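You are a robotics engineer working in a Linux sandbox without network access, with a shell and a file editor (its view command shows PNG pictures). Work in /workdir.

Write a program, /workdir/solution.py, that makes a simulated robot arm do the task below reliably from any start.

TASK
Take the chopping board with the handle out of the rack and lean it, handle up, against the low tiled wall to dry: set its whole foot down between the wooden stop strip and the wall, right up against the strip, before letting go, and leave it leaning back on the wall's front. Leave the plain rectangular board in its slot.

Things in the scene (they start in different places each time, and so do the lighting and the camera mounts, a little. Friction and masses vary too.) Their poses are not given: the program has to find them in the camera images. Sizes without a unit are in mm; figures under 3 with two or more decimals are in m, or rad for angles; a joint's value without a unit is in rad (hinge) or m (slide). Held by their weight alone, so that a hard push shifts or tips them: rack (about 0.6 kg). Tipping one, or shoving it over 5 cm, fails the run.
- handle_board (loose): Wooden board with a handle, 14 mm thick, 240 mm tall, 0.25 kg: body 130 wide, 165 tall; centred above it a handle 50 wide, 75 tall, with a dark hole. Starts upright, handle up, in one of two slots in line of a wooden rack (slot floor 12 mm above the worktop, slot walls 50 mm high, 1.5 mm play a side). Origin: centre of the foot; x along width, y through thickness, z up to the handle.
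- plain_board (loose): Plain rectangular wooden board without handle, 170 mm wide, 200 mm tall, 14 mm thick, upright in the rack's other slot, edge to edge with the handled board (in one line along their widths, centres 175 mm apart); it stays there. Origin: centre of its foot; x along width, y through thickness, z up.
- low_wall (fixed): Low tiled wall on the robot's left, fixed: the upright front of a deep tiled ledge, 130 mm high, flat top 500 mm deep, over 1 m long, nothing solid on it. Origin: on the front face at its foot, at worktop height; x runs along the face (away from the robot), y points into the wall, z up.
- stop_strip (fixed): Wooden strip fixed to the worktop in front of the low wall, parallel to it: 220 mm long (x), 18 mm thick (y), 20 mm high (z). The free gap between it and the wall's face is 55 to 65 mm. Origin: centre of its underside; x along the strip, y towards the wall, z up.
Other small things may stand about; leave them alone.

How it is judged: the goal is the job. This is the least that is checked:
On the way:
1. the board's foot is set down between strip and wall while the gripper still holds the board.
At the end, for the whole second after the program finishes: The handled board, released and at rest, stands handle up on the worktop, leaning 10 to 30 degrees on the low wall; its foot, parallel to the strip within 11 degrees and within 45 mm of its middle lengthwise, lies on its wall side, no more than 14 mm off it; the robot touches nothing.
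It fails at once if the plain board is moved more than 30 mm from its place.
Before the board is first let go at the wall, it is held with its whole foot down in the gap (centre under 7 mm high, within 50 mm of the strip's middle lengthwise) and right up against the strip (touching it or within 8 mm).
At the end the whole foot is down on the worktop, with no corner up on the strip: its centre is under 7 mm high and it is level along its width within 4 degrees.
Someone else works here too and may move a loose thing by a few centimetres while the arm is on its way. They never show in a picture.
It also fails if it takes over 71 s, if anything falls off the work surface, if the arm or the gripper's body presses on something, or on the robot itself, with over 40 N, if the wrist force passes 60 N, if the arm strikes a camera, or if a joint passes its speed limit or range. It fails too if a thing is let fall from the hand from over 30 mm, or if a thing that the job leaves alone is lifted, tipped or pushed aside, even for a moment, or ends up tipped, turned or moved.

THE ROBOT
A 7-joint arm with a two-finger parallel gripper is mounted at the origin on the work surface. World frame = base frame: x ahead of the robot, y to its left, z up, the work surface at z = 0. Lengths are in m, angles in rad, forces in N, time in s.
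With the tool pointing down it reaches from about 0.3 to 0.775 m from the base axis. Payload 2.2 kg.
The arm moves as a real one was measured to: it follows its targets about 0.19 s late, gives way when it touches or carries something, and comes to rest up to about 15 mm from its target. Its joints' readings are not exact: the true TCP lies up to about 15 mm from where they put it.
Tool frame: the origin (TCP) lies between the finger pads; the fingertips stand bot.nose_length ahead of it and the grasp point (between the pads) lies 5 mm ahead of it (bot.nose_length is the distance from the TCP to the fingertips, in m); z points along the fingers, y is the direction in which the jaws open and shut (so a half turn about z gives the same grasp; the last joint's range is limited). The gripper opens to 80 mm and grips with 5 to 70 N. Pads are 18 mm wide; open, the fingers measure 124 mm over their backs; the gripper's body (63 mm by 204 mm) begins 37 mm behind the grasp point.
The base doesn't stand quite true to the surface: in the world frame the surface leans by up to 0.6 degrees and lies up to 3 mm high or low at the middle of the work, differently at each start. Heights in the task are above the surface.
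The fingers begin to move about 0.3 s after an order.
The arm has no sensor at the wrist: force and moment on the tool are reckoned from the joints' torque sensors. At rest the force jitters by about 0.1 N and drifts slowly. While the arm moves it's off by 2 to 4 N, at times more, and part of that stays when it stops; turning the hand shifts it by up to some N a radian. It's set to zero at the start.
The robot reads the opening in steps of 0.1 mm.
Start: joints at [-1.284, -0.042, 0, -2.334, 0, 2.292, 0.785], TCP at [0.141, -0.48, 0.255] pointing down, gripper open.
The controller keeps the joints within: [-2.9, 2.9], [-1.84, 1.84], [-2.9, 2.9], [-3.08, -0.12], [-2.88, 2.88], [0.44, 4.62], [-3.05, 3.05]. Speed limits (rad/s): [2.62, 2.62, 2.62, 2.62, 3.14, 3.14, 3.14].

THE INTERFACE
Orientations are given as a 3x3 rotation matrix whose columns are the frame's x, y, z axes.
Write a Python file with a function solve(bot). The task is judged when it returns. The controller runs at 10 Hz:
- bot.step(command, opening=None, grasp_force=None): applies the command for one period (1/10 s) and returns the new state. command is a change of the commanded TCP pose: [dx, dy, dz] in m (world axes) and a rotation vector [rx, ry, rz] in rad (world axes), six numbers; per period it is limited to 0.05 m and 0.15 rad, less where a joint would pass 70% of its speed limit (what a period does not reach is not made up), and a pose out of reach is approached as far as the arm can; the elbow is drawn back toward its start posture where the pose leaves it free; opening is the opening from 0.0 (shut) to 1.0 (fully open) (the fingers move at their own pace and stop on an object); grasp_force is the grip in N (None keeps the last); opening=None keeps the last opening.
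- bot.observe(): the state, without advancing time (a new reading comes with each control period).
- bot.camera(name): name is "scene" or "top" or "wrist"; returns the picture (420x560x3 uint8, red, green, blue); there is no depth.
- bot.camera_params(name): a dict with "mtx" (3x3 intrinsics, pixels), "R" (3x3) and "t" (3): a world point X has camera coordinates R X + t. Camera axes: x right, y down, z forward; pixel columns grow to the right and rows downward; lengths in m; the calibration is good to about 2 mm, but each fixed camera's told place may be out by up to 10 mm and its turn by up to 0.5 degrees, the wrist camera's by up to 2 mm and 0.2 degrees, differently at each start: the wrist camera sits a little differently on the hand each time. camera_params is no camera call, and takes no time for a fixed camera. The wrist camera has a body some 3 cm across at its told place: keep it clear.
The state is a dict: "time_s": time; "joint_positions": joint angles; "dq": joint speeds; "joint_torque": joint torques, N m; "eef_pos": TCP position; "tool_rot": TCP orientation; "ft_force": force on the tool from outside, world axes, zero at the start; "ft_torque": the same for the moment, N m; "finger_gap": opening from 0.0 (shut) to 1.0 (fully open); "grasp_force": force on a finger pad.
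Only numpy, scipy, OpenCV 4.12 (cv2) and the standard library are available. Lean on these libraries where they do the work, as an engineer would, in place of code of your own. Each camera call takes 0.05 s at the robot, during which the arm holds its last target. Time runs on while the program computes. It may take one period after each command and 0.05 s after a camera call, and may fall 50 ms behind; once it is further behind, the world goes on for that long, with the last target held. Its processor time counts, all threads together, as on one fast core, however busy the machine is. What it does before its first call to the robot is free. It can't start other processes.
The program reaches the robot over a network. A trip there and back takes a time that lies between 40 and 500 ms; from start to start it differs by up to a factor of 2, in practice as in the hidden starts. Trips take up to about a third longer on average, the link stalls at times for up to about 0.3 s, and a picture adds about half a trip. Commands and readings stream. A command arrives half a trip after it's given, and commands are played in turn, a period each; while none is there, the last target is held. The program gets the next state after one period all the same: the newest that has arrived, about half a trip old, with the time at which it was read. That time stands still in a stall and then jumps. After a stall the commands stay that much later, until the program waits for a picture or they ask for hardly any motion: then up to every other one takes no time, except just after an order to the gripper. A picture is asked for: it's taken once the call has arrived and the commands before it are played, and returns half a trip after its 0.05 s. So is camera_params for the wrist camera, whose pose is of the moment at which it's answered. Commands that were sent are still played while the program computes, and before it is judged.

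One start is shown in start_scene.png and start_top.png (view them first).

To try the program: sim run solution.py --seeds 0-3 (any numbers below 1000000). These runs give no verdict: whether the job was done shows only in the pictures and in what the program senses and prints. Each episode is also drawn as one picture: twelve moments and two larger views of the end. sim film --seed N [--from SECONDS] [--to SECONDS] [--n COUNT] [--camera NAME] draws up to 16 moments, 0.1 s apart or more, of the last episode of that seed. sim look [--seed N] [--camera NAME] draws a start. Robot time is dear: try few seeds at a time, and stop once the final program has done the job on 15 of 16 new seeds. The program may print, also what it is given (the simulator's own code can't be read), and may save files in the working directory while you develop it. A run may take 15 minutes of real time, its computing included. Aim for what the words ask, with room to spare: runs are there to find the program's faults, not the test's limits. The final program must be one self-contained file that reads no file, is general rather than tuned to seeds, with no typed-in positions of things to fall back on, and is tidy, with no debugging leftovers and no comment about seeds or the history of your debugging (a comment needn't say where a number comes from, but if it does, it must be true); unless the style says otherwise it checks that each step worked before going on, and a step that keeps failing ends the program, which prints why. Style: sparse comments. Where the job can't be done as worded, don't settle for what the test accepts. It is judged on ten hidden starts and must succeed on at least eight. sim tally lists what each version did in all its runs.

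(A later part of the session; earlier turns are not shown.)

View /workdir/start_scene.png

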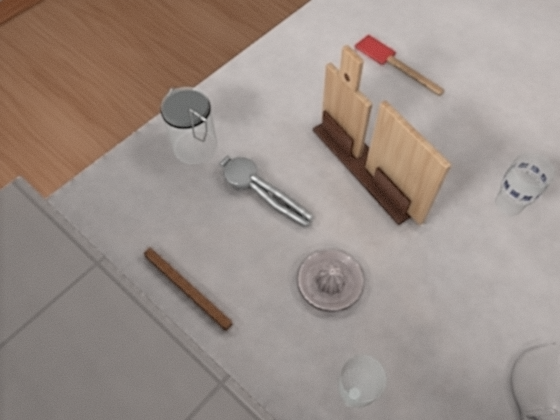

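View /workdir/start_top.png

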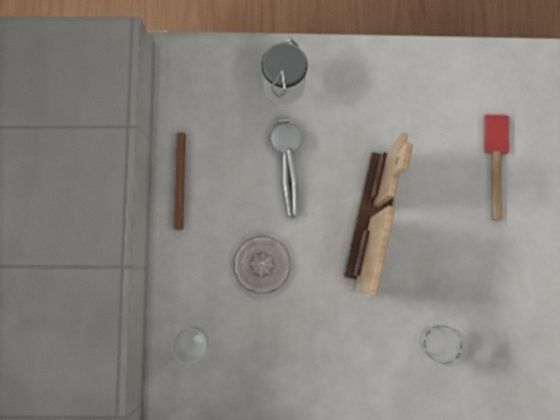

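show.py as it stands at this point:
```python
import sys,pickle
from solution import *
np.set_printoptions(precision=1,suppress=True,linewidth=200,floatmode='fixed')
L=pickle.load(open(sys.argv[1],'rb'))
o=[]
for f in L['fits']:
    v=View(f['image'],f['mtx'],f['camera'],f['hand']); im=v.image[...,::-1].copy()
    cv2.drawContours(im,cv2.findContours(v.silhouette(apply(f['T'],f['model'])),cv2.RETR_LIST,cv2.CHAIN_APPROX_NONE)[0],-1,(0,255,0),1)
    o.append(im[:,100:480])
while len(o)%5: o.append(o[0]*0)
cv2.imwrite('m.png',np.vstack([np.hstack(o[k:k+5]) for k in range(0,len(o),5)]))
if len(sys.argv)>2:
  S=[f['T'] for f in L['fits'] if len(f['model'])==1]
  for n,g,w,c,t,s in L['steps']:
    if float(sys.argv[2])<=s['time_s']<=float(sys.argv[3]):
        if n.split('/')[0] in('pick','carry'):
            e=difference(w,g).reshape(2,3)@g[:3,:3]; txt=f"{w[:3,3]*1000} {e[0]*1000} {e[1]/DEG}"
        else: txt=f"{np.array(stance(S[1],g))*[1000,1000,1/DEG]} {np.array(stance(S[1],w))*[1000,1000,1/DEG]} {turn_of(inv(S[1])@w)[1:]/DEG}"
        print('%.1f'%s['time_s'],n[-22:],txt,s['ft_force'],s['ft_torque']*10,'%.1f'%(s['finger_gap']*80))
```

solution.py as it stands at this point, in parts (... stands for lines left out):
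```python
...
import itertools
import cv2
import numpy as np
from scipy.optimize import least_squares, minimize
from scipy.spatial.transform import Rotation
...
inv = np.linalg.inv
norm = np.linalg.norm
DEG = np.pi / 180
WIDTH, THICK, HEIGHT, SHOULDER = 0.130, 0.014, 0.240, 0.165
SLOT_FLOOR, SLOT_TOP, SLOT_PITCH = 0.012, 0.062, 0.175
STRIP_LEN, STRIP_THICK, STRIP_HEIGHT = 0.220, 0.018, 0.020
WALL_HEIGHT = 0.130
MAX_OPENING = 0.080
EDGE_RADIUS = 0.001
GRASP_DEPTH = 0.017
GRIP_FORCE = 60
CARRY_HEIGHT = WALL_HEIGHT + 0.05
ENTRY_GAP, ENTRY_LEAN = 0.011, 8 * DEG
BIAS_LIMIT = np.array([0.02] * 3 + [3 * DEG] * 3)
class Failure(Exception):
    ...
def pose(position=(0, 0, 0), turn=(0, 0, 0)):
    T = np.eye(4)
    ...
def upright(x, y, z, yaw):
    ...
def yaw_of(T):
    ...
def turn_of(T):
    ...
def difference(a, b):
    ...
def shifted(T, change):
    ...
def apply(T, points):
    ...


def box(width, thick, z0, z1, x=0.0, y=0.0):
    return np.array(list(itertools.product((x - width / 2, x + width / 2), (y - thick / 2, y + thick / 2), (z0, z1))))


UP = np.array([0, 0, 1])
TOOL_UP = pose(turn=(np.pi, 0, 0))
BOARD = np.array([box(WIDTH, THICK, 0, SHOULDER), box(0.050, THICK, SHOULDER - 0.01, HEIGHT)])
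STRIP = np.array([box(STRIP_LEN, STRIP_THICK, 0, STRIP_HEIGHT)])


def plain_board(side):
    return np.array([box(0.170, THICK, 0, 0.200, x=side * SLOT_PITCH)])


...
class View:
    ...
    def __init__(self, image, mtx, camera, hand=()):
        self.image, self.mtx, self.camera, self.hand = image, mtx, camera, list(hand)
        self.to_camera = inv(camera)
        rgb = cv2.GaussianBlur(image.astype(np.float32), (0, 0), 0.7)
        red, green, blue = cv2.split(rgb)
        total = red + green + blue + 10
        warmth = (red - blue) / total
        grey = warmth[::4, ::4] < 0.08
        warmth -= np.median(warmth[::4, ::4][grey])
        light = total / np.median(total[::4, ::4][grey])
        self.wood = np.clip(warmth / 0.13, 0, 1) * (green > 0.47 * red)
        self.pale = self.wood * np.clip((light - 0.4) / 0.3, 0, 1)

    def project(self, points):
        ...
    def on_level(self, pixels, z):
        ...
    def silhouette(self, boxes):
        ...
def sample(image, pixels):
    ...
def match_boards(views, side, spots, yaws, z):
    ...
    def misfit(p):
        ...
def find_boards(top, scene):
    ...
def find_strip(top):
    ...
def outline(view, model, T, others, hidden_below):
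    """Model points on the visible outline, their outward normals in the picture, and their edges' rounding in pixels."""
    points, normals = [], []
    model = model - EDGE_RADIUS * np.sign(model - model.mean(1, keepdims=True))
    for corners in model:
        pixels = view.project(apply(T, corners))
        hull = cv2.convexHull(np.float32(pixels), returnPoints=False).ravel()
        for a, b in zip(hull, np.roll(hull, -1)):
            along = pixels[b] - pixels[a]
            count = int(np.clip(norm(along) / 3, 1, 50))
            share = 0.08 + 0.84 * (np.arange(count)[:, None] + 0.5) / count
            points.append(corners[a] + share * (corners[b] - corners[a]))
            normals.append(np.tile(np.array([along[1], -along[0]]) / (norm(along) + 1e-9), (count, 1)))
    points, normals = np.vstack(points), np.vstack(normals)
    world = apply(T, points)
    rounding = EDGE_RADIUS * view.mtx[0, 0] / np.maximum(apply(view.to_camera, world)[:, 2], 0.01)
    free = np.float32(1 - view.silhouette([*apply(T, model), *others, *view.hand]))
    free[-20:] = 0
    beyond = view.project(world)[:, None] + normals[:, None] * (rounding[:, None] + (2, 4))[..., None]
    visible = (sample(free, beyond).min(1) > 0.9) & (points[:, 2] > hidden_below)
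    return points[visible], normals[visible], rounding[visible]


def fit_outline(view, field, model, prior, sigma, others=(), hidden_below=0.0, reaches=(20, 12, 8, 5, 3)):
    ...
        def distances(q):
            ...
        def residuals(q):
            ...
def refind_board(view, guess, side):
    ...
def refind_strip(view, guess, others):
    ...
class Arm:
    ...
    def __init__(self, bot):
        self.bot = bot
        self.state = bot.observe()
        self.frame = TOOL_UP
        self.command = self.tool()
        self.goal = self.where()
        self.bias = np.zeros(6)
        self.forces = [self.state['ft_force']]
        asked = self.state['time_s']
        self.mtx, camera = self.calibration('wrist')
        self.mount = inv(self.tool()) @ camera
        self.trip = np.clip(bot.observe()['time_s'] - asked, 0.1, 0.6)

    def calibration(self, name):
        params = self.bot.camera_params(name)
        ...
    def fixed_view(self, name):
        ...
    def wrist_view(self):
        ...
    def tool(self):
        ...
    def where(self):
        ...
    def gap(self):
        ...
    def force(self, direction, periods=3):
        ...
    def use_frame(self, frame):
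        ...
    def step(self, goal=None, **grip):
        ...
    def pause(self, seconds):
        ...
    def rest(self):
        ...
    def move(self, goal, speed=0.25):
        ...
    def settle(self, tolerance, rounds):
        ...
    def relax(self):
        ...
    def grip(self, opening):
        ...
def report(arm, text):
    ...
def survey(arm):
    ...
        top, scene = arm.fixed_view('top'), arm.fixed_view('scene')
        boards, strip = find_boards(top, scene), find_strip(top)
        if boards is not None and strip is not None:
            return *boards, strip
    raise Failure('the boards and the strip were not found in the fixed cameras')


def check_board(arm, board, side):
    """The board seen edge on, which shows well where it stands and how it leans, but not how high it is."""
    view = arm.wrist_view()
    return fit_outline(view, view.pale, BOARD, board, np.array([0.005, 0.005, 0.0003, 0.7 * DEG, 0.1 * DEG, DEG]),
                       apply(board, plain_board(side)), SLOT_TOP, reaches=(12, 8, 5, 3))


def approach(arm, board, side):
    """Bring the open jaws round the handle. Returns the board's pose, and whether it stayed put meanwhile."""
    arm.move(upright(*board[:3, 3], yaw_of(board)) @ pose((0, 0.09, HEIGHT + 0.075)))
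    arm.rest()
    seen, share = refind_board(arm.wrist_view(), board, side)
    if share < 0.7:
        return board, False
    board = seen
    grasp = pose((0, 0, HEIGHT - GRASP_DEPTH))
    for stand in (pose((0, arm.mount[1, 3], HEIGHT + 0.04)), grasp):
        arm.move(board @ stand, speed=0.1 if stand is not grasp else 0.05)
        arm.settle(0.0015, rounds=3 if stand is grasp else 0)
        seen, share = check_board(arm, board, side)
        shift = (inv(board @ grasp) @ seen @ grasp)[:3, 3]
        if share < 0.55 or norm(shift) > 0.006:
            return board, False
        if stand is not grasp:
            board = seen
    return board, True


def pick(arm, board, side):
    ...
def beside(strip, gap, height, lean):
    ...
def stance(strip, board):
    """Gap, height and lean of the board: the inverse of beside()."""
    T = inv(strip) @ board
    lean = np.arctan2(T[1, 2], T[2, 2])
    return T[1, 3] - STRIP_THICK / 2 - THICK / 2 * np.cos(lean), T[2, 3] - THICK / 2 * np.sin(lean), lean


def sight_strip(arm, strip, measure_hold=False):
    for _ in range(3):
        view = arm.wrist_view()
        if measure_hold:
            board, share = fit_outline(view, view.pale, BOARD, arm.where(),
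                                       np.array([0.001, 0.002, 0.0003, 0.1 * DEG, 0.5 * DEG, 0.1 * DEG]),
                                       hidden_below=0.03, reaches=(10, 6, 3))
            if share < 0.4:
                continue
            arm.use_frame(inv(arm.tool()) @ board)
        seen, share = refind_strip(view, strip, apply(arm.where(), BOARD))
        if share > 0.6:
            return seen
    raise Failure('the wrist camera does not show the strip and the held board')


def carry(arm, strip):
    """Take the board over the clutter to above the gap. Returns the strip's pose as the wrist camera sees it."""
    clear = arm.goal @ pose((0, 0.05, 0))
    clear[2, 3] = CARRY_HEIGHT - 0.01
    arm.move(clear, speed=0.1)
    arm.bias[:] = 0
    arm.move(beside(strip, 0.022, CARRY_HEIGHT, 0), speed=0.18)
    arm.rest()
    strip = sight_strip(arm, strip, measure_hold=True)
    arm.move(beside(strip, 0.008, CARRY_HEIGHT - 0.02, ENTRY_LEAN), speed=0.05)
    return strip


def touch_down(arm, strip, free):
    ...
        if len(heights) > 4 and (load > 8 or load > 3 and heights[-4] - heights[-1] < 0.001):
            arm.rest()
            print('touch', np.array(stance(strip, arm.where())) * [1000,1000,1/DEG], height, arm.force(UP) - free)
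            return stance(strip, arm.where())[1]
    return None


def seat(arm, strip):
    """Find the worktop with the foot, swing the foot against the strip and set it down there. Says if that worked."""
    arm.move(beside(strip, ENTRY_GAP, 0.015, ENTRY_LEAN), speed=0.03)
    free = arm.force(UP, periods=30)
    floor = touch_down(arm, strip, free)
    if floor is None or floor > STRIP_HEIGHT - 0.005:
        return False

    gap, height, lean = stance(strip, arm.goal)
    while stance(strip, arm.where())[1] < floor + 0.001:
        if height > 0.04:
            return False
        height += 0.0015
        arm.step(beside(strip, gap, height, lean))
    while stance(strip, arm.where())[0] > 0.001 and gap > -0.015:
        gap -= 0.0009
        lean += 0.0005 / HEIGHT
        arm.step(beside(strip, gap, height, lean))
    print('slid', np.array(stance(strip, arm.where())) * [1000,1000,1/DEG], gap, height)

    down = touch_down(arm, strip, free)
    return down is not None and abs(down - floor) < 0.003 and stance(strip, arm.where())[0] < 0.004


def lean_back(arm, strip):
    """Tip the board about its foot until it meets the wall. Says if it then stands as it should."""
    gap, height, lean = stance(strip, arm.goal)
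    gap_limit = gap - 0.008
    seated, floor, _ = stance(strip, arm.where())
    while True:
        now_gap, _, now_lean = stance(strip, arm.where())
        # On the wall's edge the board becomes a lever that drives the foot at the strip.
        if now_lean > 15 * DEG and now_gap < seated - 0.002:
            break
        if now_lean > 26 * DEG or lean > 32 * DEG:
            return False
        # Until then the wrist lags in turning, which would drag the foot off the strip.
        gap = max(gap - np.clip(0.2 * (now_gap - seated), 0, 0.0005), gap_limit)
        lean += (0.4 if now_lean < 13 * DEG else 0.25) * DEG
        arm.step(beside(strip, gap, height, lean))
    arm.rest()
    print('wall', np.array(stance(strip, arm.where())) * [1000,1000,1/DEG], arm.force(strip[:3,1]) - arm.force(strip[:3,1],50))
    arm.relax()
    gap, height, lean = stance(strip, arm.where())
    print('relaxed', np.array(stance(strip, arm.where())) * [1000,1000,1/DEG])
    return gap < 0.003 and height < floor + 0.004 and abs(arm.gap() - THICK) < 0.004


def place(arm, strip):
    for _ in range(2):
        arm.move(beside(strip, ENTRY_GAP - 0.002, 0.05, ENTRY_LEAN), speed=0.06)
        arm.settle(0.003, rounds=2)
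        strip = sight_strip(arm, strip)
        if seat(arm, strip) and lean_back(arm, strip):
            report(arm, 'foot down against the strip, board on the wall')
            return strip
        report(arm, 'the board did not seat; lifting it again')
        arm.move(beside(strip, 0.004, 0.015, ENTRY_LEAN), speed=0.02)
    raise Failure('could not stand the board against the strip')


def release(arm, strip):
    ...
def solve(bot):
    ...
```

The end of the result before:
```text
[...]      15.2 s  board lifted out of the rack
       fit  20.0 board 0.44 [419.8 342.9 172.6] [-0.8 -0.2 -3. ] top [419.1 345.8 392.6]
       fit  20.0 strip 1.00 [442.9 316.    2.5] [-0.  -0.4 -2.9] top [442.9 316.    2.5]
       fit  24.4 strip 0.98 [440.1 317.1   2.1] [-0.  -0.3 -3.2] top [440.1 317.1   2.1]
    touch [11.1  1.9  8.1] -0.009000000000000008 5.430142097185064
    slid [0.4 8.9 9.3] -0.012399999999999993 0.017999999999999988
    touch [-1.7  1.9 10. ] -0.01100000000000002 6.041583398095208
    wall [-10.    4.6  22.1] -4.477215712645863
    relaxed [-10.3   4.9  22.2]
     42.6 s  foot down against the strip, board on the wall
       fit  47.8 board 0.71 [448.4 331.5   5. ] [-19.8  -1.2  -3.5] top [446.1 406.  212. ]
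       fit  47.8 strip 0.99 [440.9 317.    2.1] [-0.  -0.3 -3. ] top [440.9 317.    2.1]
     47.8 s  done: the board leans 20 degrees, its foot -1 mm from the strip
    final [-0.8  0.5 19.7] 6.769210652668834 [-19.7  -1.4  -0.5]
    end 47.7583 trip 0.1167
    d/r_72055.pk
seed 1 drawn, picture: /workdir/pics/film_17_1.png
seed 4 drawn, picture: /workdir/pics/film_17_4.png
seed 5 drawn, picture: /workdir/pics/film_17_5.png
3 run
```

```bash
cd /workdir; python3 show.py d/r_72055.pk 26 44 | awk 'NR%3==0'; cat > t4.py <<'E'
import pickle,glob
from solution import *
np.set_printoptions(precision=1,suppress=True,linewidth=200,floatmode='fixed')
for f in sorted(glob.glob('d/r_*.pk')):
    L=pickle.load(open(f,'rb')); print(f)
    F=L['fits'][1]; v=View(F['image'],F['mtx'],F['camera'],F['hand'])
    for k in (1,2):
      F=L['fits'][k]; v=View(F['image'],F['mtx'],F['camera'],F['hand']); out=[]
      for d in ((0,0),(.008,0),(.015,0),(.03,0),(-.008,0),(-.015,0),(-.03,0),(0,.006),(0,.012),(0,-.012),(0,.03)):
        P=F['T']@pose((*d,0))
        T,q=fit_outline(v,v.pale,BOARD,P,F['sigma'],apply(P@inv(F['T']),F['others']),F['hb'],F['reaches'])
        e=(inv(F['T'])@T@pose((0,0,.22)))[:2,3]*1000
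        out.append('%.2f(%.0f,%.0f)'%(q,*e))
      print('  ',' '.join(out))
E
python3 t4.py
```

View /workdir/m.png

```text
26.3 place/seat/touch_down [11.0  8.0  8.0] [10.5 13.8  8.1] [-0.1  0.0] [ 0.6 -1.8 -2.8] [-2.5 -3.0  1.4] 13.6
26.6 place/seat/touch_down [11.0  5.0  8.0] [10.3 10.9  8.1] [-0.1  0.0] [ 1.0 -1.4 -1.3] [ 0.4 -2.3  0.4] 13.6
26.9 place/seat/touch_down [11.0  2.0  8.0] [10.2  7.8  8.1] [-0.1  0.0] [-1.1 -0.1 -1.4] [4.9 4.4 1.5] 13.6
27.2 place/seat/touch_down [11.0 -1.0  8.0] [10.1  4.9  8.1] [-0.2  0.1] [ 0.7 -1.9 -3.0] [-3.0 -3.9  1.2] 13.6
27.5 place/seat/touch_down [11.0 -4.0  8.0] [10.1  2.2  8.1] [-0.2  0.1] [-0.7 -2.0 -0.5] [-3.0  2.1  2.7] 13.6
27.8 place/seat/touch_down [11.0 -7.0  8.0] [10.5  2.1  8.1] [-0.3  0.0] [-0.8 -2.2  0.4] [-4.6  1.5  2.4] 13.6
28.1 /touch_down/rest/pause [11.0 -9.0  8.0] [10.8  2.0  8.1] [-0.4  0.0] [-1.5 -2.3  2.1] [-6.2  3.7  2.8] 13.6
28.4 /touch_down/rest/pause [11.0 -9.0  8.0] [11.1  1.9  8.1] [-0.4  0.0] [-1.4 -2.3  3.1] [-8.1  2.9  1.9] 13.6
28.7 place/seat [11.0 -6.0  8.0] [11.1  1.9  8.1] [-0.5  0.0] [-1.8 -2.1  4.0] [-6.2  5.5  2.2] 13.6
29.0 place/seat [11.0 -1.5  8.0] [11.0  1.9  8.1] [-0.5  0.0] [-1.9 -2.3  3.6] [-7.2  5.7  2.6] 13.6
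29.3 place/seat [11.0  3.0  8.0] [11.0  1.9  8.1] [-0.5  0.0] [-1.6 -2.1  3.5] [-6.2  5.1  2.1] 13.6
29.6 place/seat [11.0  7.5  8.0] [10.9  2.0  8.1] [-0.5  0.0] [-1.9 -2.3  2.0] [-5.4  6.3  3.3] 13.6
29.9 place/seat [11.0 12.0  8.0] [10.7  2.1  8.1] [-0.5 -0.0] [-2.7 -3.0  0.3] [-5.5  9.6  6.1] 13.6
30.2 place/seat [11.0 16.5  8.0] [10.7  2.4  8.1] [-0.6 -0.1] [-0.4 -3.1 -1.9] [-5.7  1.6  4.0] 13.6
30.5 place/seat [ 9.2 18.0  8.2] [12.8  5.3  7.9] [-0.8 -0.1] [ 1.9 -0.8 -1.7] [ 2.1 -5.8 -1.6] 13.6
30.8 place/seat [ 6.5 18.0  8.6] [14.6  9.1  7.6] [-1.1 -0.1] [-0.4 -0.3 -3.6] [ 0.9 -0.3  1.0] 13.6
31.1 place/seat [ 3.8 18.0  9.0] [14.3  9.5  7.6] [-1.2 -0.1] [ 0.9 -1.2 -3.5] [-1.4 -4.4  0.1] 13.6
31.4 place/seat [ 1.1 18.0  9.3] [13.0  9.4  7.7] [-1.1 -0.2] [-0.2 -1.7 -2.4] [-1.6  0.6  2.0] 13.6
31.6 place/seat [-1.6 18.0  9.7] [11.3  9.3  7.9] [-0.9 -0.2] [-0.5 -2.6 -2.9] [-5.3  0.8  3.6] 13.6
32.0 place/seat [-4.3 18.0 10.0] [8.4 9.1 8.3] [-0.9 -0.1] [ 0.4 -2.2 -2.3] [-3.3 -1.4  2.1] 13.6
32.3 place/seat [-7.0 18.0 10.4] [5.7 9.1 8.6] [-0.9 -0.1] [ 0.3 -2.0 -3.0] [-3.0 -2.1  1.7] 13.6
32.6 place/seat [-9.7 18.0 10.7] [3.0 9.0 9.0] [-0.9  0.0] [-0.1 -2.3 -0.9] [-1.6  1.7  2.7] 13.6
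32.9 place/seat [-12.4  18.0  11.1] [0.4 8.9 9.3] [-0.9  0.1] [ 0.3 -2.9 -3.4] [-6.4 -2.4  3.0] 13.6
33.2 place/seat/touch_down [-12.4  15.0  11.1] [-1.0  9.0  9.5] [-0.9  0.1] [ 1.8 -1.2 -2.6] [ 0.9 -6.3  0.2] 13.6
33.5 place/seat/touch_down [-12.4  12.0  11.1] [-1.1  9.0  9.6] [-0.9  0.1] [ 1.9 -0.7 -3.5] [ 1.6 -7.5 -0.2] 13.6
33.8 place/seat/touch_down [-12.4   9.0  11.1] [-1.2  9.0  9.6] [-0.9  0.1] [ 1.8 -1.0 -3.4] [ 0.7 -7.3  0.2] 13.6
34.1 place/seat/touch_down [-12.4   6.0  11.1] [-1.3  8.9  9.6] [-0.9  0.1] [ 1.8  0.5 -2.0] [ 7.1 -6.3 -1.2] 13.6
34.4 place/seat/touch_down [-12.4   3.0  11.1] [-1.7  8.0  9.7] [-0.9  0.1] [ 1.3 -0.1 -2.5] [ 4.6 -5.4  0.9] 13.6
34.7 place/seat/touch_down [-12.4  -0.0  11.1] [-2.1  6.1  9.8] [-0.7  0.2] [-0.2  0.5 -1.8] [7.7 0.5 2.7] 13.6
35.0 place/seat/touch_down [-12.4  -3.0  11.1] [-2.5  3.9 10.0] [-0.6  0.2] [-0.0  0.8 -1.7] [ 8.7 -0.3  2.8] 13.6
35.3 place/seat/touch_down [-12.4  -6.0  11.1] [-2.4  2.1 10.1] [-0.5  0.2] [ 0.8 -0.1 -1.6] [ 3.8 -3.6  3.4] 13.6
35.5 place/seat/touch_down [-12.4  -9.0  11.1] [-2.3  2.1 10.1] [-0.5  0.2] [0.3 0.7 0.1] [ 6.8 -1.5  2.2] 13.6
35.9 /touch_down/rest/pause [-12.4 -11.0  11.1] [-2.0  2.0 10.0] [-0.6  0.2] [-0.2  0.4  2.1] [4.6 0.7 2.8] 13.6
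36.1 /touch_down/rest/pause [-12.4 -11.0  11.1] [-1.7  1.9 10.0] [-0.6  0.2] [0.3 1.3 3.5] [ 5.9 -1.3  0.6] 13.6
36.5 place/lean_back [-12.4 -11.0  11.5] [-1.7  1.9 10.0] [-0.6  0.2] [0.6 1.5 4.0] [ 7.3 -1.6 -0.1] 13.6
36.8 place/lean_back [-12.4 -11.0  12.7] [-1.7  1.9 10.0] [-0.6  0.2] [0.6 1.4 3.8] [ 6.4 -1.7  0.1] 13.6
37.1 place/lean_back [-12.4 -11.0  13.9] [-1.7  1.9 10.3] [-0.9  0.2] [1.0 0.7 5.1] [ 4.0 -0.4  2.4] 13.6
37.2 place/lean_back [-12.7 -11.0  15.1] [-0.9  1.8 10.4] [-1.1  0.2] [ 0.2 -1.4  6.3] [-4.5  3.3  4.0] 13.6
37.7 place/lean_back [-13.4 -11.0  16.3] [-0.1  1.7 11.6] [-1.4  0.2] [ 0.7 -0.8  6.4] [-4.6  1.8  1.6] 13.6
38.0 place/lean_back [-14.2 -11.0  17.5] [-0.3  1.7 12.4] [-1.4  0.2] [ 1.1 -0.4  6.8] [-3.0  1.2  1.5] 13.6
38.3 place/lean_back [-15.1 -11.0  18.6] [-0.3  1.7 13.5] [-1.4  0.2] [-1.9 -1.2  7.1] [-5.5 11.6  5.2] 13.6
38.5 place/lean_back [-15.9 -11.0  19.3] [-0.4  1.7 14.6] [-1.4  0.1] [-0.1  0.3  7.5] [-0.2  5.7  2.0] 13.6
38.9 place/lean_back [-16.6 -11.0  20.1] [-0.4  1.6 15.7] [-1.3  0.1] [ 0.9 -1.3  7.4] [-6.9  1.8  3.2] 13.6
39.2 place/lean_back [-17.3 -11.0  20.8] [-0.5  1.6 16.5] [-1.3  0.1] [0.2 0.5 7.9] [-0.6  4.7  2.0] 13.6
39.5 place/lean_back [-18.0 -11.0  21.6] [-0.6  1.6 17.2] [-1.3  0.1] [0.2 1.3 7.4] [1.6 4.1 1.2] 13.6
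39.8 place/lean_back [-18.6 -11.0  22.3] [-0.7  1.6 17.9] [-1.3  0.1] [-0.5  2.5  8.2] [5.8 7.5 0.8] 13.6
40.1 place/lean_back [-19.1 -11.0  23.1] [-0.8  1.6 18.5] [-1.3  0.1] [-0.9  0.2  7.9] [-2.5  8.2  3.7] 13.6
40.4 place/lean_back [-19.6 -11.0  23.8] [-0.9  1.6 19.2] [-1.3  0.2] [-1.0  1.1 10.2] [ 1.4 11.0  3.1] 13.6
40.7 place/lean_back [-19.8 -11.0  24.6] [-2.8  2.2 19.9] [-1.2  0.2] [ 0.2 -0.3  9.0] [2.8 2.6 1.2] 13.6
41.0 e/lean_back/rest/pause [-19.8 -11.0  25.1] [-5.0  2.9 20.6] [-1.1  0.1] [-2.1 -3.9 10.7] [-2.4  9.6  3.9] 13.6
41.3 e/lean_back/rest/pause [-19.8 -11.0  25.1] [-7.5  3.7 21.3] [-0.9  0.1] [-0.3 -3.6 10.7] [3.9 1.0 0.2] 13.7
41.6 place/lean_back/rest [-19.8 -11.0  25.1] [-9.7  4.6 22.0] [-0.8 -0.0] [-1.9 -5.0 10.2] [2.2 3.4 0.3] 13.7
41.9 place/lean_back/relax [-10.0   4.6  22.1] [-10.1   4.7  22.1] [-0.8 -0.0] [-2.2 -5.3 10.0] [1.7 4.2 0.7] 13.8
42.1 place/lean_back/relax [-10.0   4.6  22.1] [-10.3   4.8  22.1] [-0.9 -0.0] [-2.5 -5.2  9.8] [1.9 5.3 0.8] 13.8
42.5 _back/relax/rest/pause [-10.0   4.6  22.1] [-10.3   4.8  22.2] [-0.9 -0.0] [-3.3 -5.2  8.0] [3.2 7.5 0.9] 13.8
42.8 release/grip [-10.0   4.6  22.1] [-10.3   4.9  22.2] [-0.9 -0.0] [-3.5 -4.9  5.8] [6.0 8.5 1.1] 13.8
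43.1 release/grip/pause [-10.0   4.6  22.1] [-10.3   4.9  22.2] [-0.9 -0.0] [-3.5 -4.8  5.6] [5.8 8.5 1.2] 13.8
43.4 release/grip/pause [-10.0   4.6  22.1] [-11.5   3.6  22.3] [-0.8 -0.1] [ 0.3 -0.6 -0.3] [ 4.0 -1.3  0.7] 21.5
43.7 release/grip [-10.0   4.6  22.1] [-13.1   0.7  22.6] [-0.7 -0.0] [-0.9 -0.8 -0.1] [3.7 3.0 1.2] 50.8
43.9 release/grip [-10.0   4.6  22.1] [-13.1   0.7  22.6] [-0.7 -0.0] [-1.1 -1.3  0.3] [2.2 3.7 1.9] 77.0
d/r_58609.pk
   0.93(0,0) 0.94(0,0) 0.96(1,0) 0.59(22,0) 0.93(-0,0) 0.83(-1,-0) 0.70(-6,-0) 0.84(0,-0) 0.00(0,12) 0.01(0,-12) 0.00(0,30)
   0.83(0,-0) 0.83(0,-0) 0.43(5,0) 0.29(31,-0) 0.82(-0,0) 0.80(-0,-0) 0.07(-27,1) 0.85(0,-0) 0.02(1,12) 0.18(3,-12) 0.00(0,30)
d/r_72055.pk
   0.83(0,-0) 0.83(0,-0) 0.85(1,-0) 0.66(22,0) 0.83(-0,-0) 0.83(-1,-0) 0.81(-3,0) 0.83(0,-0) 0.00(0,12) 0.00(0,-12) 0.00(0,30)
   0.79(-0,-0) 0.79(0,-0) 0.54(4,0) 0.31(24,-0) 0.79(-0,0) 0.77(-0,0) 0.05(-22,4) 0.71(0,-0) 0.02(1,12) 0.04(0,-13) 0.00(-0,30)
d/r_73457.pk
   0.95(0,-0) 0.94(0,-0) 0.88(1,0) 0.50(23,0) 0.95(-0,-0) 0.94(-0,-0) 0.66(-10,-1) 0.89(0,-1) 0.03(0,11) 0.01(2,-11) 0.00(0,30)
   0.79(-0,-0) 0.79(0,-0) 0.57(3,-0) 0.36(28,-0) 0.79(-0,0) 0.77(-1,0) 0.32(-27,1) 0.79(-0,-0) 0.03(0,12) 0.02(3,-14) 0.00(-0,30)
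d/r_82384.pk
   0.81(-0,0) 0.81(0,0) 0.81(0,0) 0.38(22,0) 0.80(-0,0) 0.81(-0,0) 0.45(-8,0) 0.81(-0,-0) 0.01(1,12) 0.01(1,-12) 0.00(0,30)
   0.85(-0,-0) 0.85(0,-0) 0.56(6,-0) 0.25(30,-0) 0.84(-0,0) 0.84(-0,0) 0.29(-21,2) 0.53(-0,1) 0.18(-2,14) 0.02(3,-13) 0.00(-0,30)
d/r_85950.pk
   0.92(0,-0) 0.92(0,-0) 0.95(1,0) 0.55(22,0) 0.91(-0,-0) 0.92(-0,-0) 0.68(-10,-0) 0.86(-0,-0) 0.00(0,12) 0.00(0,-12) 0.00(0,30)
   0.85(-0,0) 0.84(0,-0) 0.64(3,-0) 0.36(31,-0) 0.84(-0,0) 0.83(-0,0) 0.32(-19,2) 0.66(3,-2) 0.06(-6,10) 0.03(4,-13) 0.00(-4,30)
d/r_98187.pk
   0.93(-0,0) 0.93(1,-0) 0.93(2,-0) 0.71(23,-0) 0.93(-0,0) 0.93(-0,0) 0.80(-5,0) 0.93(1,0) 0.95(1,-0) 0.00(0,-12) 0.00(0,30)
   0.81(-0,0) 0.83(-0,0) 0.69(2,0) 0.30(24,-0) 0.81(-0,0) 0.35(-8,1) 0.31(-23,1) 0.82(-0,0) 0.02(1,12) 0.15(0,-14) 0.00(-0,30)
```

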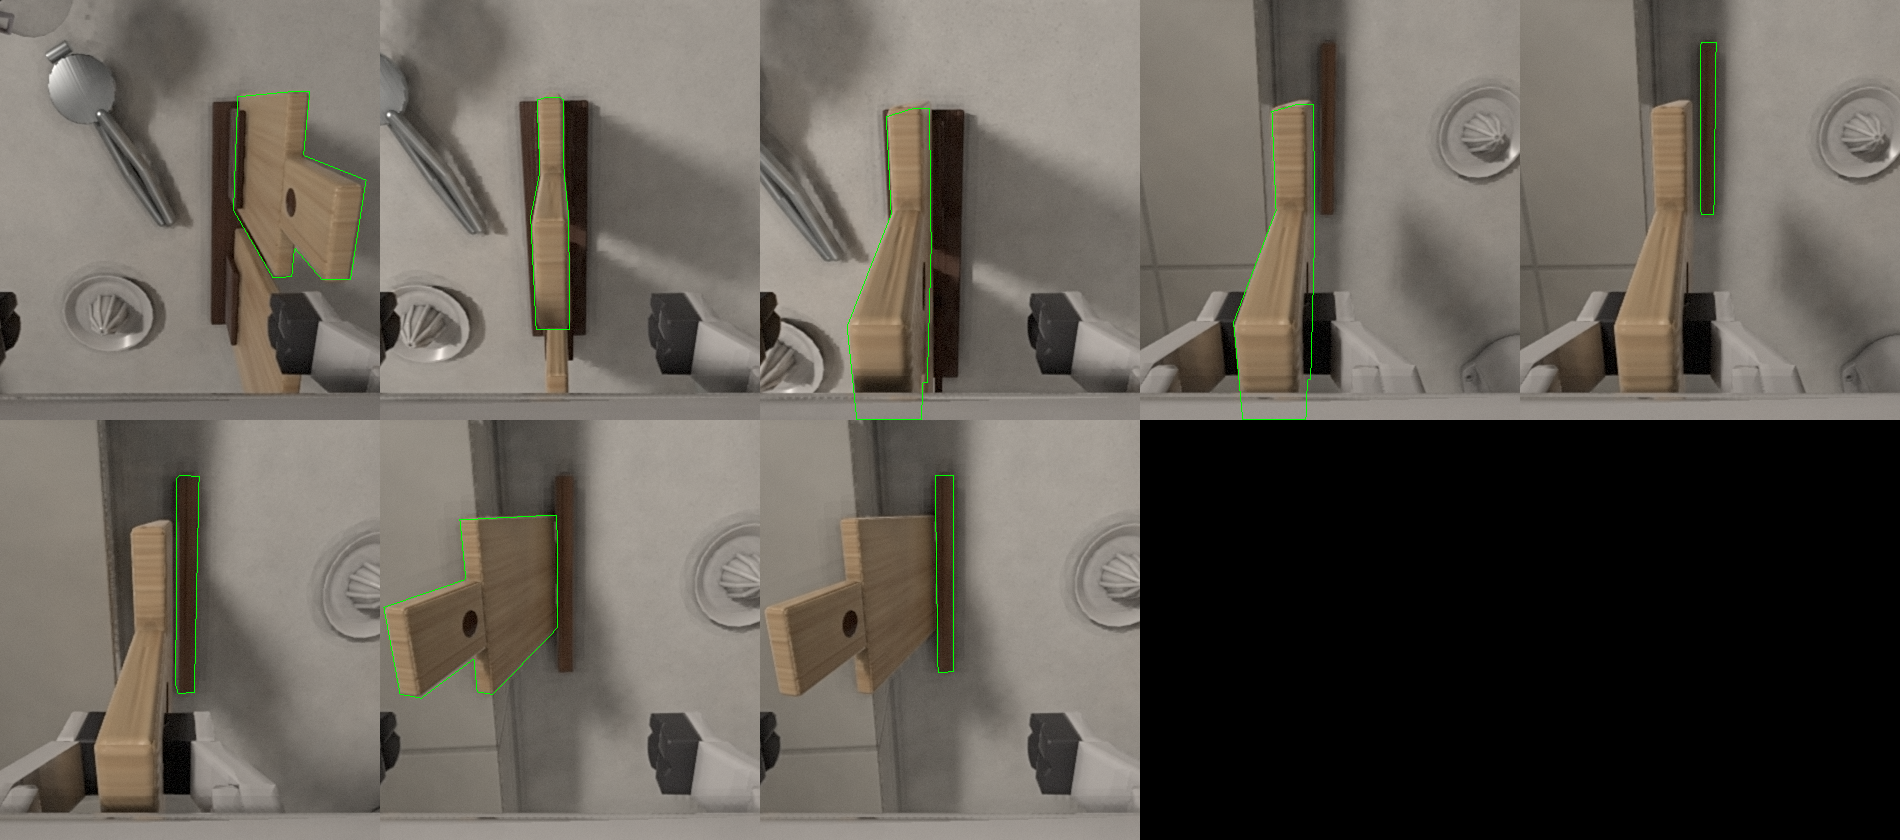

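```bash
cd /workdir; python3 - <<'E'
s=open('solution.py').read()
def R(a,b):
    global s
    assert a in s,a
    s=s.replace(a,b)
R('''        grey = warmth[::4, ::4] < 0.08
        warmth -= np.median(warmth[::4, ::4][grey])
        light = total / np.median(total[::4, ::4][grey])
''','''        warmth -= np.percentile(warmth[::4, ::4], 40)
        light = total / np.median(total[::4, ::4][warmth[::4, ::4] < 0.04])
''')
R("free[-20:] = 0","free[-35:] = 0  # the gripper's body")
R('''        asked = self.state['time_s']
        self.mtx, camera = self.calibration('wrist')
        self.mount = inv(self.tool()) @ camera
        self.trip = np.clip(bot.observe()['time_s'] - asked, 0.1, 0.6)
''','''        self.mtx, camera = self.calibration('wrist')
        self.mount = inv(self.tool()) @ camera
        asked = bot.observe()['time_s']
        bot.camera_params('wrist')
        self.trip = np.clip(bot.observe()['time_s'] - asked, 0.1, 0.6)
''')
a=s.index("def sight_strip"); b=s.index("def carry")
s=s[:a]+'''def measure_hold(arm, view):
    """Correct the board's place in the hand, so that the camera's mounting error drops out against the strip."""
    board, share = fit_outline(view, view.pale, BOARD, arm.where(),
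                               np.array([0.003, 0.002, 0.0003, 0.1 * DEG, 0.3 * DEG, 0.2 * DEG]),
                               hidden_below=0.03, reaches=(10, 6, 3))
    if share > 0.5:
        arm.use_frame(inv(arm.tool()) @ board)


def sight_strip(arm, strip, view):
    for _ in range(3):
        if abs(arm.gap() - THICK) > 0.004:
            raise Failure('the board is no longer in the hand')
        seen, share = refind_strip(view, strip, apply(arm.where(), BOARD))
        if share > 0.6:
            return seen
        view = arm.wrist_view()
    raise Failure('the wrist camera does not show the strip')


'''+s[b:]
R("    strip = sight_strip(arm, strip, measure_hold=True)\n","    view = arm.wrist_view()\n    measure_hold(arm, view)\n    strip = sight_strip(arm, strip, view)\n")
R("strip = sight_strip(arm, strip)\n","strip = sight_strip(arm, strip, arm.wrist_view())\n")
R('''def seat(arm, strip):''','''def seat(arm, strip, free):''')
R("    free = arm.force(UP, periods=30)\n","")
R("def lean_back(arm, strip):","def lean_back(arm, strip, free):")
R("        if seat(arm, strip) and lean_back(arm, strip):","        free = arm.force(UP, periods=35)\n        if seat(arm, strip, free) and lean_back(arm, strip, free):")
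R("        lean += (0.4 if","        if arm.force(UP) - free > 7:\n            height += 0.0003\n        lean += (0.4 if")
R("    return gap < 0.003 and height < floor + 0.004 and abs(arm.gap() - THICK) < 0.004",
"""    # The levered board gives in the pads, so the readings carry the foot on past the strip and upward.
    lifted = height - floor - (seated - gap) * np.tan(lean)
    return gap < 0.003 and lifted < 0.003 and abs(arm.gap() - THICK) < 0.004""")
a=s.index("    if share < 0.7:"); b=s.index("def pick")
s=s[:a]+'''    if share < 0.6:
        return board, False

    arm.move(seen @ pose((0, arm.mount[1, 3], HEIGHT + 0.04)), speed=0.1)
    arm.rest()
    board, steady = check_board(arm, seen, side)
    if not steady:
        return board, False

    arm.move(board @ GRASP, speed=0.05)
    arm.settle(0.0015, rounds=3)
    return board, check_board(arm, board, side)[1]


'''+s[b:]
a=s.index("def check_board"); b=s.index("def approach")
s=s[:a]+'''def check_board(arm, board, side):
    """Refine the pose from an edge-on view, which says little of height. Also says if the board is still there."""
    view = arm.wrist_view()
    seen, share = fit_outline(view, view.pale, BOARD, board,
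                              np.array([0.005, 0.005, 0.0003, 0.7 * DEG, 0.1 * DEG, DEG]),
                              apply(board, plain_board(side)), SLOT_TOP, reaches=(12, 8, 5, 3))
    shift = (inv(board @ GRASP) @ seen @ GRASP)[:3, 3]
    steady = share > 0.55 and abs(shift[0]) < 0.007 and abs(shift[1]) < 0.005
    return seen if steady else board, steady


'''+s[b:]
R("TOOL_UP = pose(turn=(np.pi, 0, 0))\n","TOOL_UP = pose(turn=(np.pi, 0, 0))\nGRASP = pose((0, 0, HEIGHT - GRASP_DEPTH))\n")
open('solution.py','w').write(s)
E
cat > t5.py <<'E'
import pickle,glob
from solution import *
np.set_printoptions(precision=1,suppress=True,linewidth=200,floatmode='fixed')
for f in sorted(glob.glob('d/r_*.pk')):
    L=pickle.load(open(f,'rb')); out=[]
    for k,F in enumerate(L['fits']):
        v=View(F['image'],F['mtx'],F['camera'],F['hand']); b=len(F['model'])>1
        sg=np.array([0.003, 0.002, 0.0003, 0.1 * DEG, 0.3 * DEG, 0.2 * DEG]) if F['reaches']==(10,6,3) else F['sigma']
        T,q=fit_outline(v,v.pale if b else v.wood,F['model'],F['prior'],sg,F['others'],F['hb'],F['reaches'])
        out.append('%.2f'%q+(str((inv(F['prior'])@T)[:3,3]*1000) if F['reaches']==(10,6,3) else ''))
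    print(f,*out)
E
python3 t5.py
rm pics/look_*; for s in $(seq 20 43); do sim look --seed $s --camera scene; done | sed 's/picture: //' > looks.txt
python3 - <<'E'
from solution import *
o=[]
for f in open('looks.txt').read().split():
    im=cv2.imread(f); v=View(im[...,::-1],np.eye(3),np.eye(4))
    m=np.uint8(255*np.dstack([v.pale,v.pale,v.wood]))
    o.append(cv2.resize(np.hstack([im,m]),None,fx=.45,fy=.45,interpolation=cv2.INTER_AREA))
cv2.imwrite('m.png',np.vstack([np.hstack(o[k:k+4]) for k in range(0,24,4)]))
E
```

View /workdir/m.png

```text
d/r_58609.pk 0.95 0.93 0.90 0.78[-0.7 -0.4  0.0] 0.99 0.97 0.97 0.49 0.98
d/r_72055.pk 0.80 0.84 0.84 0.42[-0.8 -0.7  0.0] 1.00 0.98 0.70 0.99
d/r_73457.pk 0.98 0.94 0.85 0.90[-1.2  0.1  0.0] 1.00 1.00 0.97 0.99
d/r_82384.pk 0.84 0.79 0.87 0.78[-1.6  0.9  0.0] 1.00 1.00 0.89 1.00
d/r_85950.pk 0.90 0.95 0.91 0.87[-0.2  0.3  0.0] 1.00 1.00 0.99 0.99
d/r_98187.pk 0.94 0.91 0.88 0.72[-1.8  0.7  0.0] 1.00 0.96 0.99 0.91
```

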